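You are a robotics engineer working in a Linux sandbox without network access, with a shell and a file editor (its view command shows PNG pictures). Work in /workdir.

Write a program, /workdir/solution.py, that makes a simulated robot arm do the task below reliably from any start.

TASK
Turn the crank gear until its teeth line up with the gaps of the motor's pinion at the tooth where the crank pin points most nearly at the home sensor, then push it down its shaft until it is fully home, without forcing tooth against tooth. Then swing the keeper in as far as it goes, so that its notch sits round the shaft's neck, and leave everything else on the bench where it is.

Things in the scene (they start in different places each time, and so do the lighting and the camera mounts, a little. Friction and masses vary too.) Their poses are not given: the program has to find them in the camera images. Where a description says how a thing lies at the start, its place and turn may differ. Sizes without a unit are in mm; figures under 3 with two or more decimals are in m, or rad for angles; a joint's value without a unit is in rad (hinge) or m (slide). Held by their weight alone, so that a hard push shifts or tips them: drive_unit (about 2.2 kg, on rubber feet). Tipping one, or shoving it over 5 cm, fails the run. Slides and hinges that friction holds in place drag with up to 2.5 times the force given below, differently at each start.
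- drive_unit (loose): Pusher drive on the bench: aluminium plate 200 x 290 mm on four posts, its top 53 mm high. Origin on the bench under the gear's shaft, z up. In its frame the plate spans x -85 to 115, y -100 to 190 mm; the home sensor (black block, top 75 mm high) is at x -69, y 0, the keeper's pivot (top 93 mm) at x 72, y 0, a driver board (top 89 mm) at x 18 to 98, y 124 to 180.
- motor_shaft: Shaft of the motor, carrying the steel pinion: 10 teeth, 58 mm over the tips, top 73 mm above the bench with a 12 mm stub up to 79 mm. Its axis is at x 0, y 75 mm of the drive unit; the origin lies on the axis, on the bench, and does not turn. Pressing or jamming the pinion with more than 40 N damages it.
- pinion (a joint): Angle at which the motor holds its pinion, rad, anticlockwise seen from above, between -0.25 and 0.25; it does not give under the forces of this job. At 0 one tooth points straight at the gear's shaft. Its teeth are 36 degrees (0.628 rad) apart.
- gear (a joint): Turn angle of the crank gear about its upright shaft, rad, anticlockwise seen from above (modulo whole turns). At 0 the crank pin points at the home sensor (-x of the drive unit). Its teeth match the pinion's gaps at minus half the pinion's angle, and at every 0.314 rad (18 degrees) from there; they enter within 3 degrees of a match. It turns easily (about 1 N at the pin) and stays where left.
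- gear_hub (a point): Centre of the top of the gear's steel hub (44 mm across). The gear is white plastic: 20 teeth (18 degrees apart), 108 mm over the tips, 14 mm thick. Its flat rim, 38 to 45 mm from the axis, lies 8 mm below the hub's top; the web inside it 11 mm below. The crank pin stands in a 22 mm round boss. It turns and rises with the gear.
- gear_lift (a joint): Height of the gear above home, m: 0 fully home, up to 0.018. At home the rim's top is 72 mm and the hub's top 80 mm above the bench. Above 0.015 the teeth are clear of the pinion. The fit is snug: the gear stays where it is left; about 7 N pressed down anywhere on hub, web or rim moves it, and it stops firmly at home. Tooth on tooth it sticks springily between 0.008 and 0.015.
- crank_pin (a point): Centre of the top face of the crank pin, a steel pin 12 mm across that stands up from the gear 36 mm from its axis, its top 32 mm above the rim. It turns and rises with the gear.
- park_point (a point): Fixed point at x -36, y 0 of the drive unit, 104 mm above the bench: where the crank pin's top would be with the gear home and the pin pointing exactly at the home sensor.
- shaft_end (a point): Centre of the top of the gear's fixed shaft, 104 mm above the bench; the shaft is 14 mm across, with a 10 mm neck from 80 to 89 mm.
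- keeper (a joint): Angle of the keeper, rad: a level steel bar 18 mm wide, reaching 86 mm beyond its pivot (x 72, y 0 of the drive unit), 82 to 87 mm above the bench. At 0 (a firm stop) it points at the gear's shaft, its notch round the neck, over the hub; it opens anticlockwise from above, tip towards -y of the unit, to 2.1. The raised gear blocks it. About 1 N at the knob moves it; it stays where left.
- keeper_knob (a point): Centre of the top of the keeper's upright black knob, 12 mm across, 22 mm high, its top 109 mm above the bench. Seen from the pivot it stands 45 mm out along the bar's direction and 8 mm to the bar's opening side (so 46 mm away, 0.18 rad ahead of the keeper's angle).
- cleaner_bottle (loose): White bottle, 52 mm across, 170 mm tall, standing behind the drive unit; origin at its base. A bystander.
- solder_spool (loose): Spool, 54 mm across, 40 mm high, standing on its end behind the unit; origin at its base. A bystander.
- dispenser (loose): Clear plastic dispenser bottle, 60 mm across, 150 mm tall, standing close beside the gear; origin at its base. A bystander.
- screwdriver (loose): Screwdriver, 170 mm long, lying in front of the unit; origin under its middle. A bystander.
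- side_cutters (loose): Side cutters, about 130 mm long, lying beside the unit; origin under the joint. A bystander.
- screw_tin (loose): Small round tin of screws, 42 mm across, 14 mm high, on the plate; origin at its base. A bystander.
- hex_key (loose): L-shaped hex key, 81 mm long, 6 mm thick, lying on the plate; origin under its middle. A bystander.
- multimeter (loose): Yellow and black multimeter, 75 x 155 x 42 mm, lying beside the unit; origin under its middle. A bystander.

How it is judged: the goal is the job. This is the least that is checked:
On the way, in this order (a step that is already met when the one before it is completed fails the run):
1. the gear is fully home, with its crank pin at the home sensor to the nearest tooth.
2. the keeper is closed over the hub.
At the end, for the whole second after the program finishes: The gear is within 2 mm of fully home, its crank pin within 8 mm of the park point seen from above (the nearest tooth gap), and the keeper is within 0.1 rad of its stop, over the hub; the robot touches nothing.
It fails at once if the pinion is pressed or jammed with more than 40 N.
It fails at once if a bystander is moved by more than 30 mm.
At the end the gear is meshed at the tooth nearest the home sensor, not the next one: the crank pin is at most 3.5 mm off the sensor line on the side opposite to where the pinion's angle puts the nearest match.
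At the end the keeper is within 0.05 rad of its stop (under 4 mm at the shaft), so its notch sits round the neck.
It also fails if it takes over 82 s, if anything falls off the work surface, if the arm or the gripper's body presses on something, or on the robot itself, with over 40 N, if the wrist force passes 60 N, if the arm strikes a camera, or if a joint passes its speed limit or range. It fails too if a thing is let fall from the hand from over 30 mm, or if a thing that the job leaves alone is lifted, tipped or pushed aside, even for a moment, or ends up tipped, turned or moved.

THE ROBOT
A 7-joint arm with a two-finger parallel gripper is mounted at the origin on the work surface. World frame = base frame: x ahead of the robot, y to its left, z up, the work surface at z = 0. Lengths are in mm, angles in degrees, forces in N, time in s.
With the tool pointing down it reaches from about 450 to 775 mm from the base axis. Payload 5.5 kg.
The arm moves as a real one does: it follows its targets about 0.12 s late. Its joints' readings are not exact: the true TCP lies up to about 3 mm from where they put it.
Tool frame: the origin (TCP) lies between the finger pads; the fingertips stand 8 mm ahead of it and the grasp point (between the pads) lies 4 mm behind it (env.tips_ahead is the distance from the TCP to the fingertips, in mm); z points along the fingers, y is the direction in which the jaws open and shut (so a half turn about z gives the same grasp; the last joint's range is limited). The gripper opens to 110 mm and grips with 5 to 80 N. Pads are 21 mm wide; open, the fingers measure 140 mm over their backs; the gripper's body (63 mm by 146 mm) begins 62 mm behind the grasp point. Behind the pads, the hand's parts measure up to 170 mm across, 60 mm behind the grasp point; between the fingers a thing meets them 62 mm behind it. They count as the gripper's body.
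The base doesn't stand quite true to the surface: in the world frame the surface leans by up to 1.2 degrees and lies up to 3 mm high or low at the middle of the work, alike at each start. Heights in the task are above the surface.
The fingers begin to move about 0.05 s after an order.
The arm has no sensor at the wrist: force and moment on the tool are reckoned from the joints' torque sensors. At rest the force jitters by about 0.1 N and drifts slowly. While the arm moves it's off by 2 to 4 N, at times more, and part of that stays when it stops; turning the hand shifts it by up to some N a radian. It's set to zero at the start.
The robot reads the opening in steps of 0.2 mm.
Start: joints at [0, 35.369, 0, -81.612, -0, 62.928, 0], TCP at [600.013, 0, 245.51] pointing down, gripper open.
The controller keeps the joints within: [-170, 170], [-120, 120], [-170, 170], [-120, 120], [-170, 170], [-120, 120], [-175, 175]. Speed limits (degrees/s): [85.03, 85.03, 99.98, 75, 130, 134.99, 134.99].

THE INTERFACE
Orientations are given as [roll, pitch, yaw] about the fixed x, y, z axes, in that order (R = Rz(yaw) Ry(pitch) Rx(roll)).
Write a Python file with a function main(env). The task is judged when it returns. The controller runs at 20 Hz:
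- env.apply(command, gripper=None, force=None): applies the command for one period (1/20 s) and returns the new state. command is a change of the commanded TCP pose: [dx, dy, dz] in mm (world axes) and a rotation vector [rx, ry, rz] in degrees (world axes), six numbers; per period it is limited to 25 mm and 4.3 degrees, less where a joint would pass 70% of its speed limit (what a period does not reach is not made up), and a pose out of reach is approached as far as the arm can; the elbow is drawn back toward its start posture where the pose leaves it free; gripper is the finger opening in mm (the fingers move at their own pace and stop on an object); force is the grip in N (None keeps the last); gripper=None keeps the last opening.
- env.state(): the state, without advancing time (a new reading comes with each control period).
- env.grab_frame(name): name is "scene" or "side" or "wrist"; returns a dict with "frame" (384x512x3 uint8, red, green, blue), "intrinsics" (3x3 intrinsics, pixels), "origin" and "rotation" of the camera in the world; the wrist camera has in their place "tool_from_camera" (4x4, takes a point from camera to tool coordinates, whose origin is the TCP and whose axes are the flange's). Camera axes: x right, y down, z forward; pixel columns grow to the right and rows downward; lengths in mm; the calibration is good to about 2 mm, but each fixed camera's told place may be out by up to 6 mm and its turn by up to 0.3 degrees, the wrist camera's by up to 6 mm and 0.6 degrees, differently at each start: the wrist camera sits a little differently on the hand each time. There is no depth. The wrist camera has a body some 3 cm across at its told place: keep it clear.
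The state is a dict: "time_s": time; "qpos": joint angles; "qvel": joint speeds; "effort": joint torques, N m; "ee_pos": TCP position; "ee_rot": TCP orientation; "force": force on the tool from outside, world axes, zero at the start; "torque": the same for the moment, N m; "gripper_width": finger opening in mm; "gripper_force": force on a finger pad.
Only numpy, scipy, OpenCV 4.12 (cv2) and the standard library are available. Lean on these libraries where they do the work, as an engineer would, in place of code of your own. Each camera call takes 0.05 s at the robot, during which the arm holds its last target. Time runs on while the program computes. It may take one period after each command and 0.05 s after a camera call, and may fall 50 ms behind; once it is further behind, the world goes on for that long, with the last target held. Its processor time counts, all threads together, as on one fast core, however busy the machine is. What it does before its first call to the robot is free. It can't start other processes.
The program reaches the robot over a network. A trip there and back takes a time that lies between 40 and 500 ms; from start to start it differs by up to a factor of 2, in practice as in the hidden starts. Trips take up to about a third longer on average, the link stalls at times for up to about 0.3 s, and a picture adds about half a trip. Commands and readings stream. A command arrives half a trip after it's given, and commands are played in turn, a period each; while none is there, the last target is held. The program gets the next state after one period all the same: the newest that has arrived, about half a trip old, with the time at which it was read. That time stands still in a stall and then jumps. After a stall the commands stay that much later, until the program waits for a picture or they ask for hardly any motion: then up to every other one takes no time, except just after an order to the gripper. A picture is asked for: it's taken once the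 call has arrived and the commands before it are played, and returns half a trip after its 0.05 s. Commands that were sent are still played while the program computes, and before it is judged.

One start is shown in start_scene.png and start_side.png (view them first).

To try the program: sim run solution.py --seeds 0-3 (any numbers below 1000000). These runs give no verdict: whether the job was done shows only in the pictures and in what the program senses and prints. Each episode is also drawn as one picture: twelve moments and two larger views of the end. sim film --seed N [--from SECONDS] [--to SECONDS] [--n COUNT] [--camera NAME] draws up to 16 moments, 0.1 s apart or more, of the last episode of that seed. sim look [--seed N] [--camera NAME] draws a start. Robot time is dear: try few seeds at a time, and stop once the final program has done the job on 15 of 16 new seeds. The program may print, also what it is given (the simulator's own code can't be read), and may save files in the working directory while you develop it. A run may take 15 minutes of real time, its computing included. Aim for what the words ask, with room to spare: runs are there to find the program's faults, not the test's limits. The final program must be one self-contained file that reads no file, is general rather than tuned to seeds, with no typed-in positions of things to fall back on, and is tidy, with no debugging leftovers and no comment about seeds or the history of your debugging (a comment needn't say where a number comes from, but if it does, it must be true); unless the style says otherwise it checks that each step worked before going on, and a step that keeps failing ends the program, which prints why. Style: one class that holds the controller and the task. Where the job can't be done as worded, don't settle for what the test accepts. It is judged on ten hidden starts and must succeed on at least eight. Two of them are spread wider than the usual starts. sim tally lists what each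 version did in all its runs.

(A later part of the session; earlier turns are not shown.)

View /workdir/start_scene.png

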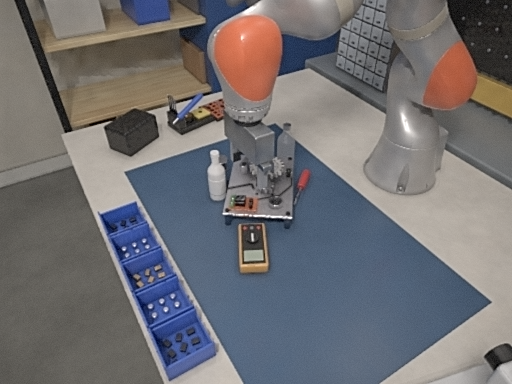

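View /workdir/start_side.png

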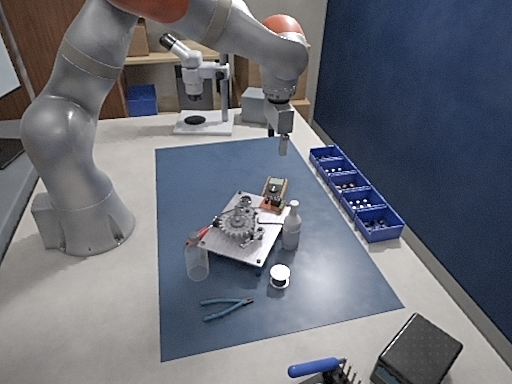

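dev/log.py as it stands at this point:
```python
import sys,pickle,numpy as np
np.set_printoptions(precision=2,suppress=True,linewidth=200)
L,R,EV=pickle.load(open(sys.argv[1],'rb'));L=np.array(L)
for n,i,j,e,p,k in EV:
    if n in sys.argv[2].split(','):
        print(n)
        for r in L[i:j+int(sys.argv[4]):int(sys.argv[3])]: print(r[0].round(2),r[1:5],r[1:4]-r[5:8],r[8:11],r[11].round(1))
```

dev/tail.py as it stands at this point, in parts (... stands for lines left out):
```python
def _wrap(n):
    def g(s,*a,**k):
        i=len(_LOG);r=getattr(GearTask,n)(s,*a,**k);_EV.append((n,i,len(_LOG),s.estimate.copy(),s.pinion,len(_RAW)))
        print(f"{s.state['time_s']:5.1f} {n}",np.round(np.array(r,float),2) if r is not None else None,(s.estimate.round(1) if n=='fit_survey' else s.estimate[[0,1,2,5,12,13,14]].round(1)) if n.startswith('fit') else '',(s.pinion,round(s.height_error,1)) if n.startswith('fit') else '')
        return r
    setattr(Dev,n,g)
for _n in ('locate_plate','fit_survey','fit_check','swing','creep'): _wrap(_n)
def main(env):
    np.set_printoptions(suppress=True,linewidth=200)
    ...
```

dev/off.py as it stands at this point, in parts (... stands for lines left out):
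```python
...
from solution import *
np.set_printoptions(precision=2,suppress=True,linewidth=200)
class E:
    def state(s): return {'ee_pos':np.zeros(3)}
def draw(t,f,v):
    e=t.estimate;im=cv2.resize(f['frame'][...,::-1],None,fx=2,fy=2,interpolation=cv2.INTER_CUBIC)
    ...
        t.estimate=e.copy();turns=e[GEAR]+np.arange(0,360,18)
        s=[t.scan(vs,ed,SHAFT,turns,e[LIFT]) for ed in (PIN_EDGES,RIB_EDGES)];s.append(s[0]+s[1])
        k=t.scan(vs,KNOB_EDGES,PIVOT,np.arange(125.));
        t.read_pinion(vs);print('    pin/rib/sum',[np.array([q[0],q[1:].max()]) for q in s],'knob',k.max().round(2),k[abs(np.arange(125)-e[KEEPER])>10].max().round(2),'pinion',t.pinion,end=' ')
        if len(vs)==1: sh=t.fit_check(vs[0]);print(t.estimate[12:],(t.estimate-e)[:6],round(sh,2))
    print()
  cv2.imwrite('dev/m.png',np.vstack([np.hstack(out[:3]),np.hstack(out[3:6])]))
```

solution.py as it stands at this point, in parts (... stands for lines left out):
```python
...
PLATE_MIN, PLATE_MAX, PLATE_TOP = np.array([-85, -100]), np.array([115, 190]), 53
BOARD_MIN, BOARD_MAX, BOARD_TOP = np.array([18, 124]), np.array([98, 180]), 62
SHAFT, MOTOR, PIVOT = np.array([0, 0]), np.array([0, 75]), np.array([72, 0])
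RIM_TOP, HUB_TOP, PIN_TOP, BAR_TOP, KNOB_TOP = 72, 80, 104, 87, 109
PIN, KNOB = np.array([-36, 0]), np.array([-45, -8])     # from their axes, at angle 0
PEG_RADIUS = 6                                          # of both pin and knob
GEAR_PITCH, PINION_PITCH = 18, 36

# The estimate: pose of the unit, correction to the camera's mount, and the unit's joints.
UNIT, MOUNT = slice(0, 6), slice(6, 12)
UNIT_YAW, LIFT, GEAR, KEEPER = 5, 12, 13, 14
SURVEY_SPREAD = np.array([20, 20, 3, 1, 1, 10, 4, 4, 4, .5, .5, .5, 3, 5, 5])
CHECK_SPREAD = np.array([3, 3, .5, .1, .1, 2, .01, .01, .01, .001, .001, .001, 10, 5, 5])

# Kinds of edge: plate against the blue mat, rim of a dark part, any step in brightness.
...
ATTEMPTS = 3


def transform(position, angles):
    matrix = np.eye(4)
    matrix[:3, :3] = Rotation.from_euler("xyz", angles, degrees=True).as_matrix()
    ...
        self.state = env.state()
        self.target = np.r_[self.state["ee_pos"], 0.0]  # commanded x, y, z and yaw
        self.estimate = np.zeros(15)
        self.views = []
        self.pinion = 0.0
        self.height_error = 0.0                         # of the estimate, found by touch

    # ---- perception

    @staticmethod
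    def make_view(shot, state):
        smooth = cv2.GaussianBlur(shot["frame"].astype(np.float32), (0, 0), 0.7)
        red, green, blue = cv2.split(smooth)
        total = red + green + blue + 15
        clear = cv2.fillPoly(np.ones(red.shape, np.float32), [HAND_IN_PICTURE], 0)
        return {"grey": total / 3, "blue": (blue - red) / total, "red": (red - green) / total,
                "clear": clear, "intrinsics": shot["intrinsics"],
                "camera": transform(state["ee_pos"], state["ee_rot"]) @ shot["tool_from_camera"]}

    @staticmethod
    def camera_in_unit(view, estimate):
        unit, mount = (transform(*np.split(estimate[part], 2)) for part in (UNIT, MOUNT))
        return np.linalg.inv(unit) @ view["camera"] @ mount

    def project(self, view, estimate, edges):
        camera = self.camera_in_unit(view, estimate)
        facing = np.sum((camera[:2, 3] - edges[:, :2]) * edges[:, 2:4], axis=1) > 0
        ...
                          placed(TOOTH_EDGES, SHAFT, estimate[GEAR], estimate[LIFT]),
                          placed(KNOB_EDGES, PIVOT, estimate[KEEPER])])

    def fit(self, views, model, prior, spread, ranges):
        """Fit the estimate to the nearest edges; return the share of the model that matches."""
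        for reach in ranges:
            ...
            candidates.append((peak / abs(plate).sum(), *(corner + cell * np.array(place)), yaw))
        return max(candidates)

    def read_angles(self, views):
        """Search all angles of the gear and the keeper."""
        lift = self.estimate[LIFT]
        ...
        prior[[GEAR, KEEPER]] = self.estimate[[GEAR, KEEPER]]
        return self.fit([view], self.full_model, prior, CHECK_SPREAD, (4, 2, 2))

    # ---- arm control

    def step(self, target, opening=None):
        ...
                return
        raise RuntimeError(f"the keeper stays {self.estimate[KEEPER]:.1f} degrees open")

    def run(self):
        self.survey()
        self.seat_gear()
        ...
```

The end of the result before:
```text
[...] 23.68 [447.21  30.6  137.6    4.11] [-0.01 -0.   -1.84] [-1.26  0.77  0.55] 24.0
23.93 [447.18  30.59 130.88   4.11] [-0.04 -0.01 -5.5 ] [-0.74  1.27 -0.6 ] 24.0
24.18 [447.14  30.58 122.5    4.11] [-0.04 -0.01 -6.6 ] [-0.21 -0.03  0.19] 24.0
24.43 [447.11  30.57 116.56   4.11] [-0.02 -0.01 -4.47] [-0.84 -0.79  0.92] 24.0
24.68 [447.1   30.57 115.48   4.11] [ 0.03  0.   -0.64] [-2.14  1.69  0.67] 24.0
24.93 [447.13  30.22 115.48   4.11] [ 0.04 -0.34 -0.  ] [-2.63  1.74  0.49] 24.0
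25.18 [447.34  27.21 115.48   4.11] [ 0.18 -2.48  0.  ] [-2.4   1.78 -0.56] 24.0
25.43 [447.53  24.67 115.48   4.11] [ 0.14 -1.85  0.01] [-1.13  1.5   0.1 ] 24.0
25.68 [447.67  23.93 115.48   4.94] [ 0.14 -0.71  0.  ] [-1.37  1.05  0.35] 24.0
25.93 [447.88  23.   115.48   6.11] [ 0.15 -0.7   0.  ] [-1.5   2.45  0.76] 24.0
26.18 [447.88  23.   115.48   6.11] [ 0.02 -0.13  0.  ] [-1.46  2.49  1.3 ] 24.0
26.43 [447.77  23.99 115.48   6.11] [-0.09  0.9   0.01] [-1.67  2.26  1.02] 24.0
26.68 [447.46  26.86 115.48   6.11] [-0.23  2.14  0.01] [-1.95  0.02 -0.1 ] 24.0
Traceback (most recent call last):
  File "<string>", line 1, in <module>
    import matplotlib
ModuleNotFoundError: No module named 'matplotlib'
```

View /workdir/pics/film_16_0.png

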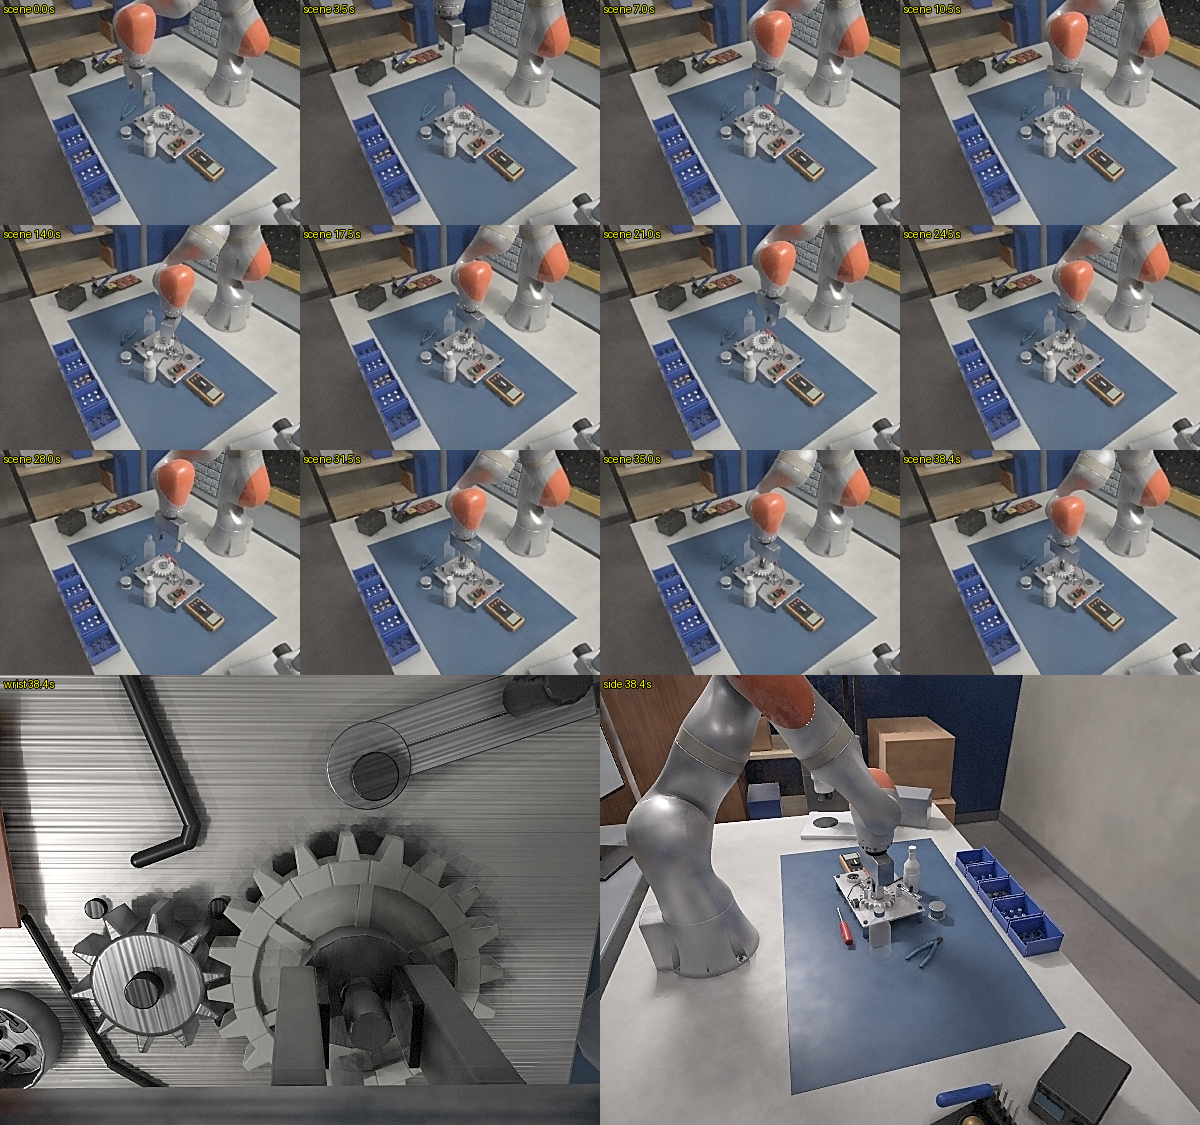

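```bash
cd /workdir; python3 - <<'E'
s=open('solution.py').read()
a=s.index("    # ---- arm control")
s=s[:a]+'''    # ---- arm control

    def step(self, target, opening=None):
        change = target - self.target
        self.target = np.array(target, float)
        self.state = self.env.apply([*change[:3], 0, 0, change[3]], gripper=opening)

    def settle(self, opening=None):
        """Wait for the arm and the fingers to arrive, and note the force reading at rest."""
        for _ in range(3 * RATE):
            self.step(self.target, opening)
            lag = np.r_[self.target[:3] - self.state["ee_pos"],
                        wrapped(self.target[3] + 180 - self.state["ee_rot"][2])]
            if abs(lag).max() < 0.3 and (
                    opening is None or abs(self.state["gripper_width"] - opening) < 1.5):
                break
        if abs(lag).max() > 2:
            raise RuntimeError(f"the arm does not reach {self.target.round(1)}")
        self.step(self.target)
        self.rest_force = self.state["force"]

    def move(self, target, speed=TRAVEL_SPEED, opening=None):
        change = np.asarray(target) - self.target
        progress = eased(max(np.linalg.norm(change[:3]) / speed, abs(change[3]) / TURN_SPEED))
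        for waypoint in self.target + np.outer(progress, change):
            self.step(waypoint, opening)

    def follow(self, path):
        """Send a path, backing along it after a knock; return whether it was completed.

        A knock is a quick change of force, because the reading drifts as the hand turns.
        """
        forces = [self.state["force"]] * 5
        for index, waypoint in enumerate(path):
            self.step(waypoint)
            forces.append(self.state["force"])
            if np.linalg.norm(forces[-1] - forces[-6]) > KNOCK_FORCE:
                for earlier in path[:index][::-1][:RATE // 2]:
                    self.step(earlier)
                return False
        return True

    def creep(self, direction, distance, lead, limit):
        """Advance until the resistance reaches the limit; return whether it did.

        The command runs only about `lead` ahead of the last position read, which bounds the
        force on a firm stop however late the readings come.
        """
        start, travel = self.target, 0.0
        while (self.rest_force - self.state["force"]) @ direction < limit:
            if travel >= distance:
                return False
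            reached = (self.state["ee_pos"] - start[:3]) @ direction
            travel += np.clip(reached + lead - travel, CREEP_SPEED / RATE, lead / 4)
            self.step(start + np.r_[direction, 0] * travel)
        return True

    def hand_at(self, xy, height, yaw):
        """Target with the fingertips at a point, and the hand at a yaw, of the unit's frame."""
        point = transform(*np.split(self.estimate[UNIT], 2)) @ np.r_[xy, height, 1]
        return np.r_[point[:2], point[2] + self.env.tips_ahead, self.estimate[UNIT_YAW] + yaw]

    def half_turns(self, *yaws):
        """The multiple of 180 to add to these yaws that suits the last joint's range best."""
        bearing = np.degrees(np.arctan2(self.estimate[1], self.estimate[0]))
        wrist = np.array(yaws) + self.estimate[UNIT_YAW] - bearing
        return min(range(-360, 361, 180),
                   key=lambda shift: (max(abs(wrist + shift).max(), WRIST_RANGE),
                                      abs(wrist[-1] + shift)))

    def hover(self, xy, top, yaw):
        """Bring the fingers, narrowly open, to rest just above something upright."""
        self.move(self.hand_at(xy, LOOK_HEIGHT, yaw), opening=FORK)
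        self.move(self.hand_at(xy, top + HEIGHT_MARGIN, yaw))
        self.settle(FORK)

    def rise(self):
        self.move(np.r_[self.target[:2], self.hand_at(SHAFT, LOOK_HEIGHT, 0)[2], self.target[3]])

    # ---- looking

    def take_view(self, target):
        self.move(target, opening=OPEN)
        self.settle(OPEN)
        shot = self.env.grab_frame("wrist")
        self.state = self.env.state()
        return self.make_view(shot, self.state)

    def close_view(self, yaw):
        """A picture with the gear, the pinion and the keeper all clear of the fingers."""
        yaw += self.half_turns(0)
        return self.take_view(self.hand_at((18, 12) - turned((20, 10), yaw), LOOK_HEIGHT, yaw))

    def survey(self):
        for side in (0, 90, -90):
            score, x, y, yaw = self.locate_plate(self.take_view(np.add(OVERVIEW, (0, side, 0, 0))))
            if score < MIN_PLATE_SCORE:
                continue
            self.estimate[:] = 0
            self.estimate[[0, 1, UNIT_YAW]] = x, y, yaw
            if self.fit_survey([self.close_view(turn) for turn in (-70, 0, 70)]) > MIN_MATCH:
                return
        raise RuntimeError("the drive unit was not found")

    def check(self):
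        """Lift the hand away and update the estimate from a new picture."""
        self.rise()
        before = self.estimate.copy()
        for yaw in (0, 40, -40):
            if self.fit_unit([self.close_view(yaw)], CHECK_SPREAD, (8, 4)) > MIN_MATCH:
                return
            self.estimate = before.copy()
        raise RuntimeError("the pictures no longer match the drive unit")

    # ---- the job

    def swing(self, axis, peg, top, start, end, feel_for_stop=False):
        """Push an upright peg round an axis with the inside of one finger, then let it go.

        The jaws end up facing along the peg's arc. They start askew, so that the hand turns
        less than the peg and the last joint stays in range.
        """
        last_yaw = np.degrees(np.arctan2(peg[1], peg[0])) + end
        first_yaw = last_yaw + 0.78 * (start - end)
        shift = self.half_turns(first_yaw, last_yaw)
        forward = np.array([0, np.sign(end - start)])
        slack, height = FORK / 2 - PEG_RADIUS, top - PEG_DEPTH

        def pushing(progress):
            yaw = first_yaw + progress * (last_yaw - first_yaw)
            centre = axis + turned(peg, start + progress * (end - start))
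            return self.hand_at(centre + slack * turned(forward, yaw), height, yaw + shift)

        place = axis + turned(peg, start)
        self.hover(place, top, first_yaw + shift)
        if self.creep(DOWN, 2 * HEIGHT_MARGIN, BRISK_LEAD, BUMP_FORCE):
            return
        self.move(self.hand_at(place, height, first_yaw + shift), NEAR_SPEED)
        self.move(pushing(0), NEAR_SPEED)
        if not self.follow([pushing(t) for t in eased(abs(end - start) / SWING_SPEED)]):
            return
        self.settle()
        direction = np.r_[turned(forward, last_yaw + self.estimate[UNIT_YAW]), 0]
        if feel_for_stop:
            self.creep(direction, 5, GENTLE_LEAD, STOP_FORCE)
        self.move(self.target - slack * np.r_[direction, 0], NEAR_SPEED)

    def turn_gear(self, goal):
        """Turn the raised gear to the goal, allowing for the miss of earlier strokes."""
        aim, strokes = goal, 0
        while abs(miss := wrapped(self.estimate[GEAR] - goal)) > GEAR_TOLERANCE:
            if strokes > ATTEMPTS:
                raise RuntimeError(f"the gear stays {miss:.1f} degrees off its match")
            if strokes and abs(miss) < 4:
                aim -= miss
            self.swing(SHAFT, PIN, PIN_TOP + self.estimate[LIFT], goal + miss, aim)
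            self.check()
            strokes += 1

    def press_gear(self):
        """Press the hub down until it resists, slowing for the last stretch before home."""
        self.hover(SHAFT, SHAFT_TOP, self.half_turns(0))
        lift = self.estimate[LIFT]
        self.creep(DOWN, SHAFT_TOP - HUB_TOP - lift + 2 * HEIGHT_MARGIN, BRISK_LEAD, TOUCH_FORCE)
        if not self.creep(DOWN, lift - 3.5, BRISK_LEAD, PRESS_FORCE):
            self.creep(DOWN, 3.5 + 2 * HEIGHT_MARGIN, GENTLE_LEAD, PRESS_FORCE)
        self.move(self.target + (0, 0, 3, 0), NEAR_SPEED)
        self.check()

    def seat_gear(self):
        """Line the teeth up and press; if they meet tooth on tooth, try to either side."""
        match = -self.pinion / 2
        for offset in (0, 3, -3):
            if self.estimate[LIFT] > MESHED_LIFT:
                self.turn_gear(match + offset)
            self.press_gear()
            if self.estimate[LIFT] < LIFT_TOLERANCE:
                break
        else:
            raise RuntimeError(f"the gear sticks {self.estimate[LIFT]:.1f} mm above home")
        if abs(wrapped(self.estimate[GEAR] - match)) > GEAR_PITCH / 2:
            raise RuntimeError("the gear is home at the wrong tooth")

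    def close_keeper(self):
        for _ in range(ATTEMPTS):
            start = self.estimate[KEEPER]
            self.swing(PIVOT, KNOB, KNOB_TOP, start, min(3, start - 0.1), feel_for_stop=True)
            self.check()
            if self.estimate[KEEPER] < KEEPER_TOLERANCE:
                return
        raise RuntimeError(f"the keeper stays {self.estimate[KEEPER]:.1f} degrees open")

'''+s[s.index("    def run(self):"):]
a=s.index("    def read_angles");b=s.index("    # ---- arm control")
s=s[:a]+'''    def search_joints(self, views):
        """Try every height and angle of the gear, and every angle of the keeper."""
        phases, lifts = np.arange(0, GEAR_PITCH, 0.75), np.arange(0, 18.1, 1.5)
        scores = np.array([self.scan(views, TOOTH_EDGES, SHAFT, phases, lift) for lift in lifts])
        row, column = np.unravel_index(scores.argmax(), scores.shape)
        turns = wrapped(phases[column] + np.arange(0, 360, GEAR_PITCH))
        score = sum(self.scan(views, edges, SHAFT, turns, lifts[row])
                    for edges in (PIN_EDGES, RIB_EDGES))
        swings = np.arange(-3, 125, 1.0)
        keeper = swings[self.scan(views, KNOB_EDGES, PIVOT, swings).argmax()]
        self.estimate[JOINTS] = lifts[row], turns[score.argmax()], keeper

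    def fit_unit(self, views, spread, ranges):
        """Fit the fixed parts, search the joints, then fit everything; return the match."""
        prior = self.estimate.copy()
        self.fit(views, lambda estimate: FIXED_EDGES, prior, spread, ranges)
        self.search_joints(views)
        prior[JOINTS] = self.estimate[JOINTS]
        return self.fit(views, self.full_model, prior, spread, (3, 2, 2))

    def fit_survey(self, views):
        """Fit the unit and the camera's mount, and read the pinion's angle; return the match."""
        match = self.fit_unit(views, SURVEY_SPREAD, (20, 12, 6, 3))
        angles = np.arange(-PINION_PITCH / 2, PINION_PITCH / 2, 0.25)
        score = gaussian_filter1d(self.scan(views, PINION_EDGES, MOTOR, angles), 4, mode="wrap")
        self.pinion = angles[score.argmax()]
        return match

'''+s[b:]
a=s.index("    @staticmethod\n    def rough_model");b=s.index("    def fit(self")
s=s[:a]+'''    @staticmethod
    def full_model(estimate):
        return np.vstack([FIXED_EDGES, placed(HUB_EDGES, SHAFT, 0, estimate[LIFT]),
                          placed(TOOTH_EDGES, SHAFT, estimate[GEAR], estimate[LIFT]),
                          placed(KNOB_EDGES, PIVOT, estimate[KEEPER])])

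'''+s[b:]
a=s.index("RATE = 20");b=s.index("def transform")
s=s[:a]+'''MIN_PLATE_SCORE = 0.4
MIN_MATCH = 0.6                                 # share of the model's edges in a good fit

RATE = 20
DOWN = np.array([0, 0, -1])
TRAVEL_SPEED, NEAR_SPEED = 220, 25              # peak values, mm/s
TURN_SPEED, SWING_SPEED = 78, 70                # peak values, degrees/s
CREEP_SPEED = 0.5                               # least value, mm/s
BRISK_LEAD, GENTLE_LEAD = 1.2, 0.45             # of the command over the arm while creeping
WRIST_RANGE = 163
OVERVIEW = (550, -15, 430, 0)                   # x, y, z and yaw of the hand
LOOK_HEIGHT = 205                               # of the fingertips, clear of the bottles
HEIGHT_MARGIN = 4.5                             # covers the error of estimated heights
PEG_DEPTH = 12                                  # of the fingertips below a peg's top
OPEN, FORK = 110, 24                            # openings for looking and for working
TOUCH_FORCE, STOP_FORCE, BUMP_FORCE, KNOCK_FORCE, PRESS_FORCE = 4.5, 5, 8, 15, 22
MESHED_LIFT = 6                                 # below this the gear must not be turned
GEAR_TOLERANCE, LIFT_TOLERANCE, KEEPER_TOLERANCE = 1.0, 1.7, 1.7
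ATTEMPTS = 3


'''+s[b:]
s=s.replace("RIM_TOP, HUB_TOP, PIN_TOP, BAR_TOP, KNOB_TOP = 72, 80, 104, 87, 109","RIM_TOP, HUB_TOP, PIN_TOP, SHAFT_TOP, BAR_TOP, KNOB_TOP = 72, 80, 104, 104, 87, 109")
s=s.replace("UNIT, MOUNT = slice(0, 6), slice(6, 12)","UNIT, MOUNT, JOINTS = slice(0, 6), slice(6, 12), slice(12, 15)")
s=s.replace("        self.views = []\n","").replace("        self.height_error = 0.0                         # of the estimate, found by touch\n","        self.rest_force = self.state[\"force\"]\n")
s=s.replace(".001, .001, .001, 10, 5, 5]",".001, .001, .001, 3, 5, 5]")
open('solution.py','w').write(s)
t=open('dev/tail.py').read()
t=t.replace("'fit_check','swing','creep'","'fit_unit','swing','creep'").replace("(s.pinion,round(s.height_error,1)) if n.startswith('fit') else ''","s.pinion if n=='fit_survey' else (s.state['ee_pos'].round(1),(s.state['force']-s.rest_force).round(1)) if n=='creep' else ''")
open('dev/tail.py','w').write(t)
o=open('dev/off.py').read()
o=o.replace("{'ee_pos':np.zeros(3)}","{'ee_pos':np.zeros(3),'force':0}").replace("t.read_pinion(vs);","").replace("t.fit_check(vs[0])","t.fit_unit(vs,CHECK_SPREAD,(8,4))")
open('dev/off.py','w').write(o)
E
OMP_NUM_THREADS=1 python3 dev/off.py | cut -c1-250 | grep -v pin/rib;  cat solution.py dev/tail.py > dev/run.py; sim run dev/run.py --seeds 0-2
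```

```text
data/s_448_140.pkl [  0.77 445.39 140.56  12.  ]
   [442.41 139.68   0.38   0.38   0.43  11.68  -1.24   0.86   3.49   0.13   0.33   0.04  17.22 135.35  66.24] -7.5 0.86 cpu 0.93 0.28
data/s_456_113.pkl [  0.73 454.38 113.57  21.  ]
   [ 456.59  108.27    0.44    0.46    0.34   21.46    3.65    1.32    2.2     0.62    0.33    0.03   17.81 -160.49   83.17] -4.5 0.81 cpu 0.93 0.29
data/s_472_24.pkl [  0.68 469.39  23.58  33.  ]
   [ 469.96   24.15   -0.1     0.53    0.47   34.48   -2.81   -3.09   -0.47   -0.05    0.27    0.05   17.94 -138.12   99.24] 1.5 0.83 cpu 0.89 0.27
data/s_502_-150.pkl [   0.88  502.38 -150.43  -30.  ]
   [ 506.6  -158.88   -0.27   -0.12    0.17  -29.3     2.57   -2.37   -4.42    0.12    0.28    0.03   16.99 -176.25  107.44] -9.5 0.84 cpu 0.9 0.27
data/s_520_-105.pkl [   0.87  520.4  -105.43   27.  ]
   [ 525.17 -100.6    -0.31    0.27    0.28   26.17   -1.34   -4.06   -4.27    0.1    -0.45   -0.02   16.98  -49.2    77.63] -4.0 0.84 cpu 0.9 0.29
data/s_606_201.pkl [  0.58 580.38 110.58   3.  ]
   [576.76 117.26   0.46  -0.14   0.77   3.33  -3.66  -1.66   0.48  -0.26   0.02   0.02  16.81  54.45  60.24] 12.5 0.84 cpu 0.91 0.29
seed 0: ran (56.32 s, 1.88 s of it while the program computed)
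  peaks (forces smoothed over 0.04 s; joint_speed as a share of its limit): {'wrist_N': 24.14, 'joint_speed': 0.54}
  printed:
      1.8 locate_plate [  0.69 478.38  32.57   9.  ]  
      8.9 fit_unit 0.85 [482.6  32.6   0.3   9.2  15.9 -81.3 107.8] 
      8.9 fit_survey 0.85 [482.6  32.6   0.3  -0.    0.3   9.2  -4.1  -3.3   0.2   0.2   0.6   0.   15.9 -81.3 107.8] 8.75
     15.2 creep 0.0  (array([472.1,  67. , 124.5]), array([-1.3,  0.6,  0. ]))
     18.6 swing None  
     20.3 fit_unit 0.82 [482.5  32.6   0.3   9.2  16.   -5.8 108. ] 
     23.7 creep 0.0  (array([447.2,  30.7, 124.9]), array([-1.1, -1.8,  0.8]))
     25.7 swing None  
     27.6 fit_unit 0.82 [482.5  32.6   0.3   9.2  16.1  -4.5 108.2] 
     32.5 creep 1.0  (array([483. ,  32.8, 104.4]), array([-1. ,  1.4,  7.1]))
     35.5 creep 0.0  (array([482.9,  32.8,  91.7]), array([-2.5,  0.3,  8.8]))
     38.2 creep 1.0  (array([483. ,  32.8,  87.7]), array([-5.5, -0.9, 22.2]))
     40.3 fit_unit 0.82 [482.5  32.6   0.3   9.2  -0.1  -4.4 108.2] 
     45.7 creep 0.0  (array([582. ,   8. , 113.3]), array([-0.5, -2.1, -0. ]))
     52.5 creep 1.0  (array([508.5,  34.7, 105.2]), array([ 1.6, -5.2, -1.6]))
     52.9 swing None  
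     54.9 fit_unit 0.81 [482.5  32.5   0.3   9.2  -0.2  -4.4  -0.5] 
    Done: pinion at 8.8, gear at -4.4 and keeper at -0.5 degrees, gear -0.2 mm above home.
seed 1: ran (48.19 s, 1.77 s of it while the program computed)
  peaks (forces smoothed over 0.04 s; joint_speed as a share of its limit): {'wrist_N': 27.31, 'joint_speed': 0.52}
  printed:
      1.9 locate_plate [  0.65 544.39  32.57  33.  ]  
      9.0 fit_unit 0.83 [545.3  29.3  -0.3  32.1  17.6 124.1  82.6] 
      9.0 fit_survey 0.83 [545.3  29.3  -0.3   0.2   0.1  32.1   2.9  -2.1  -1.    0.2   0.2   0.   17.6 124.1  82.6] -1.75
     12.9 creep 0.0  (array([578.5,  14.5, 125.5]), array([-1.5,  0.2,  0.9]))
     17.4 swing None  
     19.1 fit_unit 0.83 [545.2  29.1  -0.4  32.2  17.6   0.8  82.7] 
     23.3 creep 1.0  (array([545.5,  28.9, 105. ]), array([-2. ,  3.1,  5.8]))
     27.0 creep 0.0  (array([545.4,  29. ,  90.8]), array([-3.4,  2.1,  7.4]))
     30.5 creep 1.0  (array([545.4,  28.9,  87. ]), array([-7. ,  1.6, 22.5]))
     32.8 fit_unit 0.83 [545.2  29.1  -0.3  32.2   0.    0.8  82.6] 
     37.5 creep 0.0  (array([632.6,  29.8, 112.7]), array([ 1.2, -0.1, -0.1]))
     44.3 creep 1.0  (array([568. ,  40.9, 104.7]), array([ 3.2, -4. , -1.6]))
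     44.7 swing None  
     46.7 fit_unit 0.8 [545.2  29.1  -0.3  32.2   0.1   0.9   0.8] 
    Done: pinion at -1.8, gear at 0.9 and keeper at 0.8 degrees, gear 0.1 mm above home.
seed 2: ran (60.01 s, 1.9 s of it while the program computed)
  peaks (forces smoothed over 0.04 s; joint_speed as a share of its limit): {'wrist_N': 25.39, 'joint_speed': 0.54}
  printed:
      1.9 locate_plate [  0.93 574.39 -69.44 -12.  ]  
      9.0 fit_unit 0.86 [ 579.1  -66.7   -0.4  -12.6   16.3 -150.4   62.9] 
      9.0 fit_survey 0.86 [ 579.1  -66.7   -0.4   -0.2    0.3  -12.6   -1.3   -3.5   -3.3    0.1   -0.2   -0.    16.3 -150.4   62.9] 6.5
     16.1 creep 0.0  (array([614.3, -55.8, 124.1]), array([-0.7,  1. ,  2.6]))
     21.2 swing None  
     23.1 fit_unit 0.85 [579.  -66.5  -0.3 -12.6  16.1  -5.5  63.3] 
     26.9 creep 0.0  (array([545.6, -55.1, 124.4]), array([-1.1, -1.6, -0.3]))
     29.0 swing None  
     30.7 fit_unit 0.85 [578.9 -66.5  -0.3 -12.6  16.3  -3.4  63.5] 
     35.6 creep 1.0  (array([579.6, -66.3, 103.2]), array([-1.4, -1.4,  6.7]))
     39.4 creep 0.0  (array([579.6, -66.3,  90.2]), array([-3.6, -0.4,  8.8]))
     43.1 creep 1.0  (array([579.6, -66.3,  86.7]), array([-7.9, -0.4, 22.1]))
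     45.4 fit_unit 0.85 [579.  -66.6  -0.4 -12.6  -0.   -3.4  63.2] 
     49.8 creep 0.0  (array([ 627.6, -121.9,  112.7]), array([ 0.4,  0.2, -1.1]))
     56.3 creep 1.0  (array([603.9, -73.9, 104.4]), array([-1.1, -5.3,  0. ]))
     56.8 swing None  
     58.5 fit_unit 0.83 [579.  -66.6  -0.4 -12.6  -0.1  -3.4  -0.1] 
    Done: pinion at 6.5, gear at -3.4 and keeper at -0.1 degrees, gear -0.1 mm above home.
seed 0 drawn, picture: /workdir/pics/film_19_0.png
seed 1 drawn, picture: /workdir/pics/film_19_1.png
seed 2 drawn, picture: /workdir/pics/film_19_2.png
3 run
```

View /workdir/pics/film_19_2.png

```bash
cd /workdir; ls data; python3 dev/log.py data/r_578_-66.pkl swing 4 0 || python3 dev/log.py data/r_579_-66.pkl swing 4 0; sim film --seed 2 --from 49 --to 57 --n 12 --camera wrist
```

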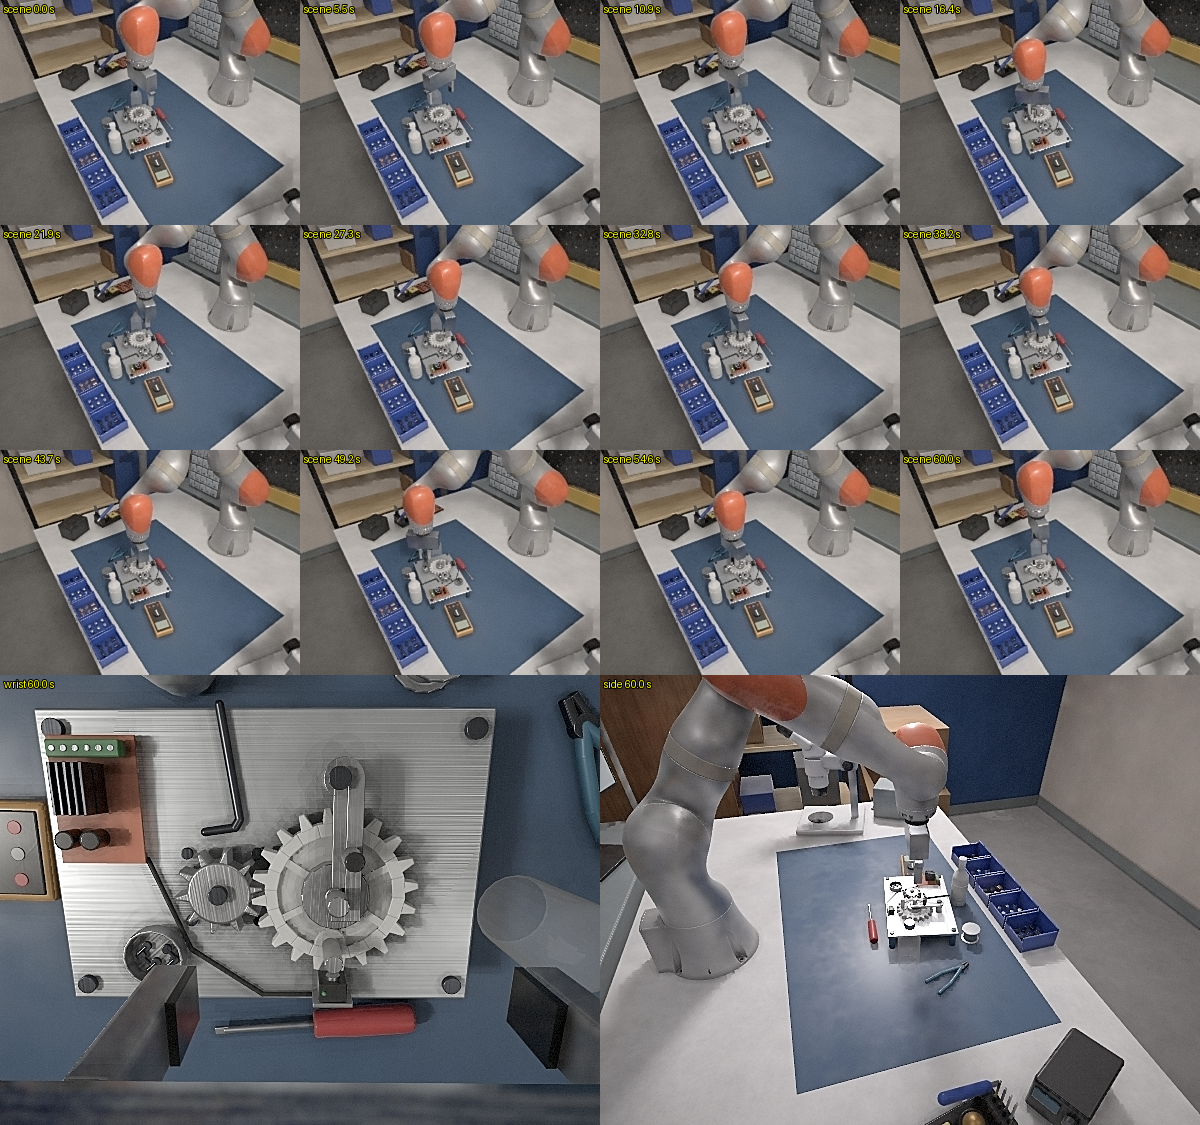

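```text
r_482_32.pkl
r_545_29.pkl
r_578_-66.pkl
s_448_140.pkl
s_456_113.pkl
s_472_24.pkl
s_502_-150.pkl
s_520_-105.pkl
s_606_201.pkl
swing
9.42 [592.38 -83.69 213.    57.92] [ 0.    0.02 -0.01] [ 0.11  0.43 -0.78] 110.1
9.62 [592.61 -83.41 212.99  55.99] [0.22 0.3  0.  ] [-0.08  0.74  0.02] 80.8
9.82 [593.14 -82.75 212.98  51.55] [ 0.52  0.66 -0.  ] [-0.53  1.3  -0.22] 26.1
10.02 [593.96 -81.73 212.96  44.71] [ 0.81  1.01 -0.01] [-0.51  1.28  0.28] 24.0
10.22 [595.04 -80.38 212.93  35.66] [ 1.12  1.38 -0.01] [ 0.17  0.27 -0.3 ] 24.0
10.42 [596.35 -78.74 212.89  24.64] [ 1.4   1.75 -0.01] [ 0.14 -0.22 -0.12] 24.0
10.62 [597.86 -76.85 212.85  11.97] [ 1.63  2.02 -0.02] [ 0.13 -0.03 -0.61] 24.0
10.82 [599.52 -74.77 212.8   -2.03] [ 1.8   2.23 -0.01] [-0.52 -1.99 -0.66] 24.0
11.02 [601.3  -72.54 212.75 -16.95] [ 1.92  2.38 -0.01] [-0.41 -2.21  0.41] 24.0
11.22 [603.14 -70.24 212.7  -32.41] [ 1.92  2.37 -0.01] [-1.17 -2.18  0.92] 24.0
11.42 [605.   -67.92 212.65 -47.97] [ 2.    2.49 -0.03] [-0.98 -1.72  0.69] 24.0
11.62 [606.81 -65.65 212.6  -63.22] [ 1.89  2.36 -0.03] [-0.42 -0.92 -0.26] 24.0
11.82 [608.54 -63.49 212.55 -77.73] [ 1.81  2.25 -0.03] [-1.76 -2.59  0.02] 24.0
12.02 [610.13 -61.5  212.5  -91.11] [ 1.73  2.16 -0.03] [-1.45 -2.52 -0.51] 24.0
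12.22 [ 611.55  -59.73  212.47 -102.99] [ 1.48  1.85 -0.02] [-2.1  -1.9  -0.35] 24.0
12.42 [ 612.75  -58.23  212.43 -113.06] [ 1.31  1.63 -0.03] [-2.8  -2.83 -0.58] 24.0
12.62 [ 613.7   -57.04  212.41 -121.03] [ 1.    1.25 -0.02] [-4.34 -1.58  0.45] 24.0
12.82 [ 614.37  -56.2   212.39 -126.7 ] [ 0.75  0.94 -0.02] [-4.23 -1.63  0.32] 24.0
13.02 [ 614.75  -55.72  212.38 -129.89] [ 0.41  0.51 -0.01] [-2.91 -0.82 -0.58] 24.0
13.22 [ 614.83  -55.62  211.01 -130.62] [ 0.11  0.14 -1.36] [-4.07 -1.42 -0.14] 24.0
13.42 [ 614.65  -55.69  182.67 -130.62] [ -0.28  -0.03 -27.69] [-3.89 -2.04  2.25] 24.0
13.62 [ 614.4   -55.79  143.96 -130.62] [ -0.49  -0.04 -40.76] [-1.47  0.52  0.44] 24.0
13.82 [ 614.33  -55.82  132.22 -130.62] [ -0.09  -0.02 -13.88] [-1.96 -1.53 -1.52] 24.0
14.02 [ 614.33  -55.82  132.22 -130.62] [ 0.15 -0.   -0.6 ] [-3.62 -0.72 -1.54] 24.0
14.22 [ 614.33  -55.82  131.62 -130.62] [ 0.01  0.01 -0.61] [-2.94 -0.02 -0.57] 24.0
14.42 [ 614.33  -55.82  130.74 -130.62] [-0.    0.01 -0.94] [-2.6   0.11 -0.22] 24.0
14.62 [ 614.33  -55.82  129.77 -130.62] [ 0.    0.01 -1.  ] [-2.67  0.38  0.16] 24.0
14.82 [ 614.33  -55.82  128.83 -130.62] [ 0.01  0.01 -1.  ] [-2.9  -0.16 -0.47] 24.0
15.02 [ 614.33  -55.82  127.94 -130.62] [-0.    0.01 -0.97] [-3.1   0.14 -0.26] 24.0
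15.22 [ 614.33  -55.82  127.05 -130.62] [ 0.    0.   -0.96] [-3.73  0.31  0.04] 24.0
15.42 [ 614.33  -55.82  126.14 -130.62] [-0.    0.02 -0.97] [-2.75  0.49  0.46] 24.0
15.62 [ 614.33  -55.82  125.22 -130.62] [-0.    0.   -0.94] [-3.45  0.82  1.14] 24.0
15.82 [ 614.33  -55.82  124.31 -130.62] [-0.    0.01 -0.92] [-3.61  1.01  0.73] 24.0
16.02 [ 614.33  -55.82  123.37 -130.62] [-0.    0.   -0.96] [-3.9   0.79  1.71] 24.0
16.22 [ 614.31  -55.83  121.6  -130.62] [-0.02  0.   -1.84] [-3.24  0.21  1.82] 24.0
16.42 [ 614.24  -55.85  117.25 -130.62] [-0.09 -0.01 -4.31] [-2.5   0.48  0.64] 24.0
16.62 [ 614.09  -55.74  115.72 -130.62] [-0.16  0.11 -1.76] [-3.58  0.37  0.13] 24.0
16.82 [ 611.55  -53.57  115.73 -130.62] [-2.44  2.14 -0.07] [-3.11 -1.35 -0.03] 24.0
17.02 [ 609.67  -51.95  115.74 -130.62] [-2.1   1.78  0.  ] [-2.45 -0.96 -1.09] 24.0
17.23 [ 609.35  -51.26  115.74 -129.61] [-0.45  0.79  0.  ] [-3.2  -0.68 -1.02] 24.0
17.42 [ 608.33  -49.25  115.74 -126.63] [-1.05  2.12 -0.02] [-2.42 -2.82 -1.47] 24.0
17.62 [ 606.38  -46.14  115.74 -121.77] [-2.08  3.4  -0.02] [-1.05 -3.43 -0.44] 24.0
17.82 [ 603.21  -42.29  115.76 -115.21] [-3.41  4.21 -0.03] [-1.66 -2.55  0.16] 24.0
18.02 [ 598.59  -38.26  115.77 -107.18] [-4.98  4.42 -0.03] [ 0.44 -3.68  0.34] 24.0
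18.22 [592.46 -34.74 115.8  -97.95] [-6.69  3.88 -0.06] [ 0.99 -1.6   1.57] 24.0
18.42 [585.03 -32.41 115.85 -87.86] [-8.21  2.54 -0.09] [ 0.83 -0.19  0.57] 24.0
18.62 [576.82 -31.83 115.9  -77.26] [-8.87  0.47 -0.14] [2.41 1.82 2.07] 24.0
18.82 [568.54 -33.24 115.95 -66.51] [-8.98 -1.74 -0.14] [2.29 3.8  2.27] 24.0
18.97 [560.95 -36.53 116.01 -56.  ] [-10.6   -4.3   -0.08] [0.91 5.12 1.05] 24.0
19.22 [554.64 -41.2  116.06 -46.1 ] [-8.77 -6.12 -0.03] [0.12 3.38 1.11] 24.0
19.42 [549.91 -46.55 116.1  -37.14] [-8.82 -8.86  0.01] [0.03 3.05 0.32] 24.0
19.62 [546.76 -51.85 116.14 -29.45] [-6.19 -9.19  0.05] [-2.42  4.12  1.49] 24.0
19.82 [544.91 -56.46 116.16 -23.3 ] [-3.84 -8.36  0.02] [-1.02  3.41  0.  ] 24.0
20.02 [543.98 -59.9  116.18 -18.9 ] [-1.92 -6.47  0.05] [-1.66  2.97 -0.02] 24.0
20.23 [543.6  -61.89 116.18 -16.4 ] [-0.78 -4.25  0.05] [-2.33  3.32 -1.3 ] 24.0
20.42 [543.53 -62.34 116.18 -15.83] [-0.14 -1.81  0.06] [-1.95  2.25 -0.28] 24.0
20.62 [543.53 -62.34 116.18 -15.83] [ 0.13 -0.38  0.06] [-1.84  2.1  -0.87] 24.0
20.82 [543.72 -61.67 116.18 -15.83] [0.35 0.47 0.06] [-1.86  2.33 -0.59] 24.0
21.02 [544.76 -58.01 116.18 -15.83] [1.37 4.09 0.06] [-1.54  2.19 -0.88] 24.0
swing
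23.26 [577.91 -63.49 212.63 -12.72] [-0.99  0.23  0.  ] [-1.19 -1.21  0.28] 110.1
23.47 [559.67 -58.56 212.77 -15.22] [-17.03   4.64   0.18] [ 0.66 -2.98  0.36] 80.8
23.66 [546.14 -54.9  212.88 -17.08] [-14.93   4.02   0.13] [-0.11 -1.43 -0.96] 26.4
23.86 [546.01 -54.94 192.79 -17.08] [ -1.39   0.28 -19.72] [ 0.21 -1.27  3.1 ] 24.0
24.06 [545.75 -55.02 152.62 -17.08] [ -0.57  -0.02 -41.49] [-0.12 -1.62  3.76] 24.0
24.24 [545.62 -55.07 132.53 -17.08] [ -0.31  -0.04 -26.52] [-0.38 -0.5  -0.2 ] 24.0
24.46 [545.62 -55.07 132.53 -17.08] [ 0.16 -0.03 -2.  ] [ 0.06 -1.   -0.83] 24.0
24.67 [545.62 -55.07 132.53 -17.08] [ 0.02  0.   -0.04] [ 0.12 -1.76  0.88] 24.0
24.86 [545.62 -55.07 131.34 -17.08] [ 0.01  0.   -1.17] [ 0.11 -1.75  1.21] 24.0
25.06 [545.62 -55.07 130.65 -17.08] [-0.    0.01 -0.99] [ 0.21 -1.69  0.12] 24.0
25.27 [545.62 -55.07 129.92 -17.08] [-0.    0.01 -0.92] [ 0.39 -1.19 -0.39] 24.0
25.47 [545.62 -55.07 129.04 -17.08] [-0.    0.01 -1.02] [-0.7  -1.05 -0.02] 24.0
25.66 [545.62 -55.07 128.22 -17.08] [ 0.    0.01 -1.03] [-0.16 -1.63  0.54] 24.0
25.87 [545.62 -55.07 127.42 -17.08] [ 0.    0.01 -0.98] [ 0.31 -1.51  0.34] 24.0
26.07 [545.62 -55.07 126.63 -17.08] [-0.    0.   -0.96] [ 0.78 -1.48  0.6 ] 24.0
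26.26 [545.62 -55.07 125.78 -17.08] [ 0.    0.01 -1.04] [ 0.33 -2.12  0.53] 24.0
26.46 [545.62 -55.07 124.97 -17.08] [ 0.    0.01 -1.03] [-0.06 -2.17 -0.23] 24.0
26.66 [545.62 -55.07 124.2  -17.08] [ 0.    0.01 -0.99] [-0.8  -3.18 -0.25] 24.0
26.87 [545.62 -55.07 123.36 -17.08] [ 0.    0.01 -1.  ] [-0.99 -3.4   0.57] 24.0
27.06 [545.58 -55.08 120.83 -17.08] [-0.03 -0.01 -2.74] [-0.89 -3.29  0.49] 24.0
27.27 [545.52 -55.1  116.73 -17.08] [-0.09 -0.01 -4.77] [-1.04 -2.62  0.83] 24.0
27.46 [545.3  -55.77 116.03 -17.08] [-0.22 -0.67 -1.6 ] [-0.82 -2.7   0.57] 24.0
27.66 [544.19 -59.4  116.05 -17.08] [-1.18 -3.87 -0.04] [-0.2  -1.76  1.04] 24.0
27.86 [543.73 -60.92 116.05 -16.98] [-0.73 -2.42  0.01] [-0.05 -1.41  0.35] 24.0
28.06 [543.48 -62.46 116.06 -15.05] [-0.31 -1.71 -0.  ] [ 0.32 -0.38 -0.59] 24.0
28.26 [543.33 -63.61 116.06 -13.62] [-0.21 -1.58  0.  ] [ 0.08 -0.43  0.07] 24.0
28.46 [543.33 -63.61 116.06 -13.62] [-0.04 -0.29 -0.  ] [0.98 0.8  0.19] 24.0
28.66 [543.69 -62.15 116.06 -13.62] [ 0.33  1.32 -0.01] [1.18 0.54 0.24] 24.0
28.86 [544.58 -58.46 116.06 -13.62] [ 1.04  4.25 -0.  ] [ 1.39 -1.31  0.76] 24.0
swing
45.61 [578.95 -63.9  212.65 -12.33] [ 0.2  -0.22 -0.  ] [-0.33 -0.72 -0.1 ] 110.1
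45.8 [583.47 -69.21 212.63  -6.84] [ 4.36 -5.13 -0.03] [-0.54  0.3  -0.14] 84.0
46.01 [592.94 -80.33 212.57   4.65] [  9.33 -11.02  -0.07] [-0.24 -0.39 -1.14] 26.1
46.2 [605.02 -94.51 212.5   19.3 ] [ 12.72 -15.03  -0.07] [ 0.56  0.14 -0.65] 24.0
46.41 [ 616.71 -108.23  212.43   33.49] [ 12.06 -14.25  -0.06] [-0.9   1.41 -0.1 ] 24.0
46.6 [ 625.12 -118.11  212.39   43.7 ] [  9.32 -11.    -0.03] [-0.28  1.1  -0.94] 24.0
46.8 [ 628.18 -121.7   212.37   47.41] [ 3.78 -4.4   0.  ] [ 0.91  0.36 -0.12] 24.0
47.0 [ 628.06 -121.73  195.14   47.41] [  0.1   -0.33 -16.86] [ 0.62 -0.42  1.03] 24.0
47.21 [ 627.81 -121.81  156.44   47.41] [ -0.45  -0.05 -38.56] [-0.09  1.71  1.85] 24.0
47.4 [ 627.6  -121.88  125.4    47.41] [ -0.38  -0.04 -34.11] [0.94 0.77 0.53] 24.0
47.6 [ 627.57 -121.89  120.87   47.41] [ 0.07 -0.05 -7.29] [ 0.23  0.75 -1.82] 24.0
47.81 [ 627.57 -121.89  120.87   47.41] [ 0.07 -0.01 -0.15] [0.04 0.88 0.19] 24.0
48.0 [ 627.57 -121.89  119.97   47.41] [ 0.01  0.01 -0.9 ] [0.34 1.31 0.51] 24.0
48.2 [ 627.57 -121.89  119.14   47.41] [ 0.01  0.   -0.92] [0.45 1.02 0.14] 24.0
48.4 [ 627.57 -121.89  118.21   47.41] [ 0.01  0.01 -0.97] [1.17 0.94 0.32] 24.0
48.6 [ 627.57 -121.89  117.24   47.41] [ 0.01  0.   -1.02] [0.98 0.23 0.58] 24.0
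48.81 [ 627.57 -121.89  116.35   47.41] [ 0.01  0.01 -0.94] [0.8  0.73 0.47] 24.0
49.0 [ 627.57 -121.89  115.46   47.41] [ 0.01  0.01 -0.96] [0.32 1.46 0.45] 24.0
49.2 [ 627.57 -121.89  114.51   47.41] [ 0.01  0.01 -1.01] [ 0.56  1.33 -0.2 ] 24.0
49.4 [ 627.57 -121.89  113.58   47.41] [ 0.   -0.   -1.02] [ 0.61  0.82 -0.52] 24.0
49.6 [ 627.57 -121.89  112.72   47.41] [ 0.01  0.01 -0.96] [ 0.57  1.14 -0.33] 24.0
49.81 [ 627.57 -121.89  111.82   47.41] [ 0.01  0.   -0.93] [ 0.41  1.64 -0.72] 24.0
50.0 [ 627.53 -121.9   109.25   47.41] [-0.03 -0.   -2.65] [0.46 1.27 0.13] 24.0
50.2 [ 627.47 -121.92  105.08   47.41] [-0.08 -0.   -4.36] [0.47 1.48 0.58] 24.0
50.4 [ 626.94 -121.45  104.37   47.41] [-0.5   0.47 -1.09] [0.11 1.95 0.69] 24.0
50.61 [ 624.15 -118.88  104.39   47.41] [-2.68  2.5  -0.  ] [0.75 0.89 0.49] 24.0
50.8 [ 622.91 -117.77  104.39   47.25] [-1.48  1.35  0.01] [ 0.88  1.84 -0.01] 24.0
51.0 [ 619.97 -115.49  104.41   43.55] [-3.04  2.42 -0.03] [2.16 0.15 0.36] 24.0
51.2 [ 614.39 -109.87  104.43   35.68] [-5.81  5.96  0.01] [ 1.24 -1.51 -1.68] 24.0
51.4 [ 608.67 -101.1   104.45   25.31] [-6.1   9.52  0.02] [ 0.28 -5.7   0.17] 24.0
51.6 [605.04 -90.9  104.45  14.66] [-3.96 11.22  0.03] [-2.04 -4.73 -0.16] 24.0
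51.8 [603.93 -82.11 104.44   5.98] [-1.25  9.88  0.03] [-1.7  -3.88 -0.08] 24.0
52.0 [604.05 -77.13 104.43   1.12] [0.2  5.92 0.02] [-2.03 -3.32  0.82] 24.0
52.2 [604.11 -76.48 104.43   0.49] [0.26 1.26 0.04] [-2.06 -2.41  0.85] 24.0
52.41 [604.11 -76.48 104.43   0.49] [0.2  0.22 0.04] [-2.02 -3.19  0.27] 24.0
52.61 [604.11 -76.2  104.43   0.49] [0.19 0.44 0.04] [-1.88 -3.39  0.03] 24.0
52.81 [604.11 -76.   104.43   0.49] [0.2  0.41 0.05] [-2.12 -3.82  0.08] 24.0
53.0 [604.1  -75.82 104.43   0.49] [0.2  0.4  0.05] [-2.28 -3.91  0.51] 24.0
53.21 [604.1  -75.64 104.43   0.49] [0.2  0.39 0.04] [-2.4  -3.7   0.01] 24.0
53.4 [604.1  -75.44 104.43   0.49] [0.2  0.41 0.04] [-2.24 -3.45 -0.19] 24.0
53.6 [604.1  -75.25 104.43   0.49] [0.2  0.41 0.04] [-2.16 -3.33 -0.49] 24.0
53.81 [604.1  -75.06 104.43   0.49] [0.2  0.39 0.05] [-2.24 -3.01 -0.3 ] 24.0
54.0 [604.1  -74.87 104.43   0.49] [0.2  0.4  0.05] [-2.35 -3.27 -0.1 ] 24.0
54.2 [604.1  -74.68 104.43   0.49] [0.2  0.4  0.05] [-2.55 -3.33 -0.04] 24.0
54.4 [604.09 -74.47 104.43   0.49] [0.2  0.41 0.05] [-2.25 -3.28 -0.02] 24.0
54.6 [604.09 -74.27 104.43   0.49] [0.21 0.42 0.05] [-2.29 -3.68 -0.12] 24.0
54.81 [604.09 -74.07 104.43   0.49] [0.21 0.4  0.05] [-2.78 -3.51  0.11] 24.0
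55.0 [604.09 -73.89 104.43   0.49] [0.2  0.4  0.05] [-2.7  -3.62  0.2 ] 24.0
55.21 [604.09 -73.72 104.43   0.49] [0.21 0.43 0.05] [-2.99 -4.69  0.26] 24.0
55.4 [604.09 -73.62 104.43   0.49] [0.21 0.47 0.04] [-3.13 -5.44  0.43] 24.0
55.61 [604.09 -73.52 104.43   0.49] [0.21 0.51 0.05] [-3.1  -6.19  0.33] 24.0
55.8 [604.08 -73.42 104.43   0.49] [0.21 0.57 0.04] [-2.98 -6.78  0.12] 24.0
56.0 [604.08 -73.32 104.43   0.49] [0.22 0.62 0.04] [-3.16 -7.26  0.33] 24.0
56.2 [604.08 -73.22 104.43   0.49] [0.22 0.68 0.04] [-3.11 -7.92  0.51] 24.0
56.41 [604.09 -73.87 104.43   0.49] [ 0.22 -0.02  0.03] [-3.1  -8.7   0.19] 24.2
56.61 [604.12 -77.67 104.43   0.49] [ 0.23 -3.38  0.04] [-0.85 -1.4   0.  ] 24.0
picture: /workdir/pics/part_0_2.png
```

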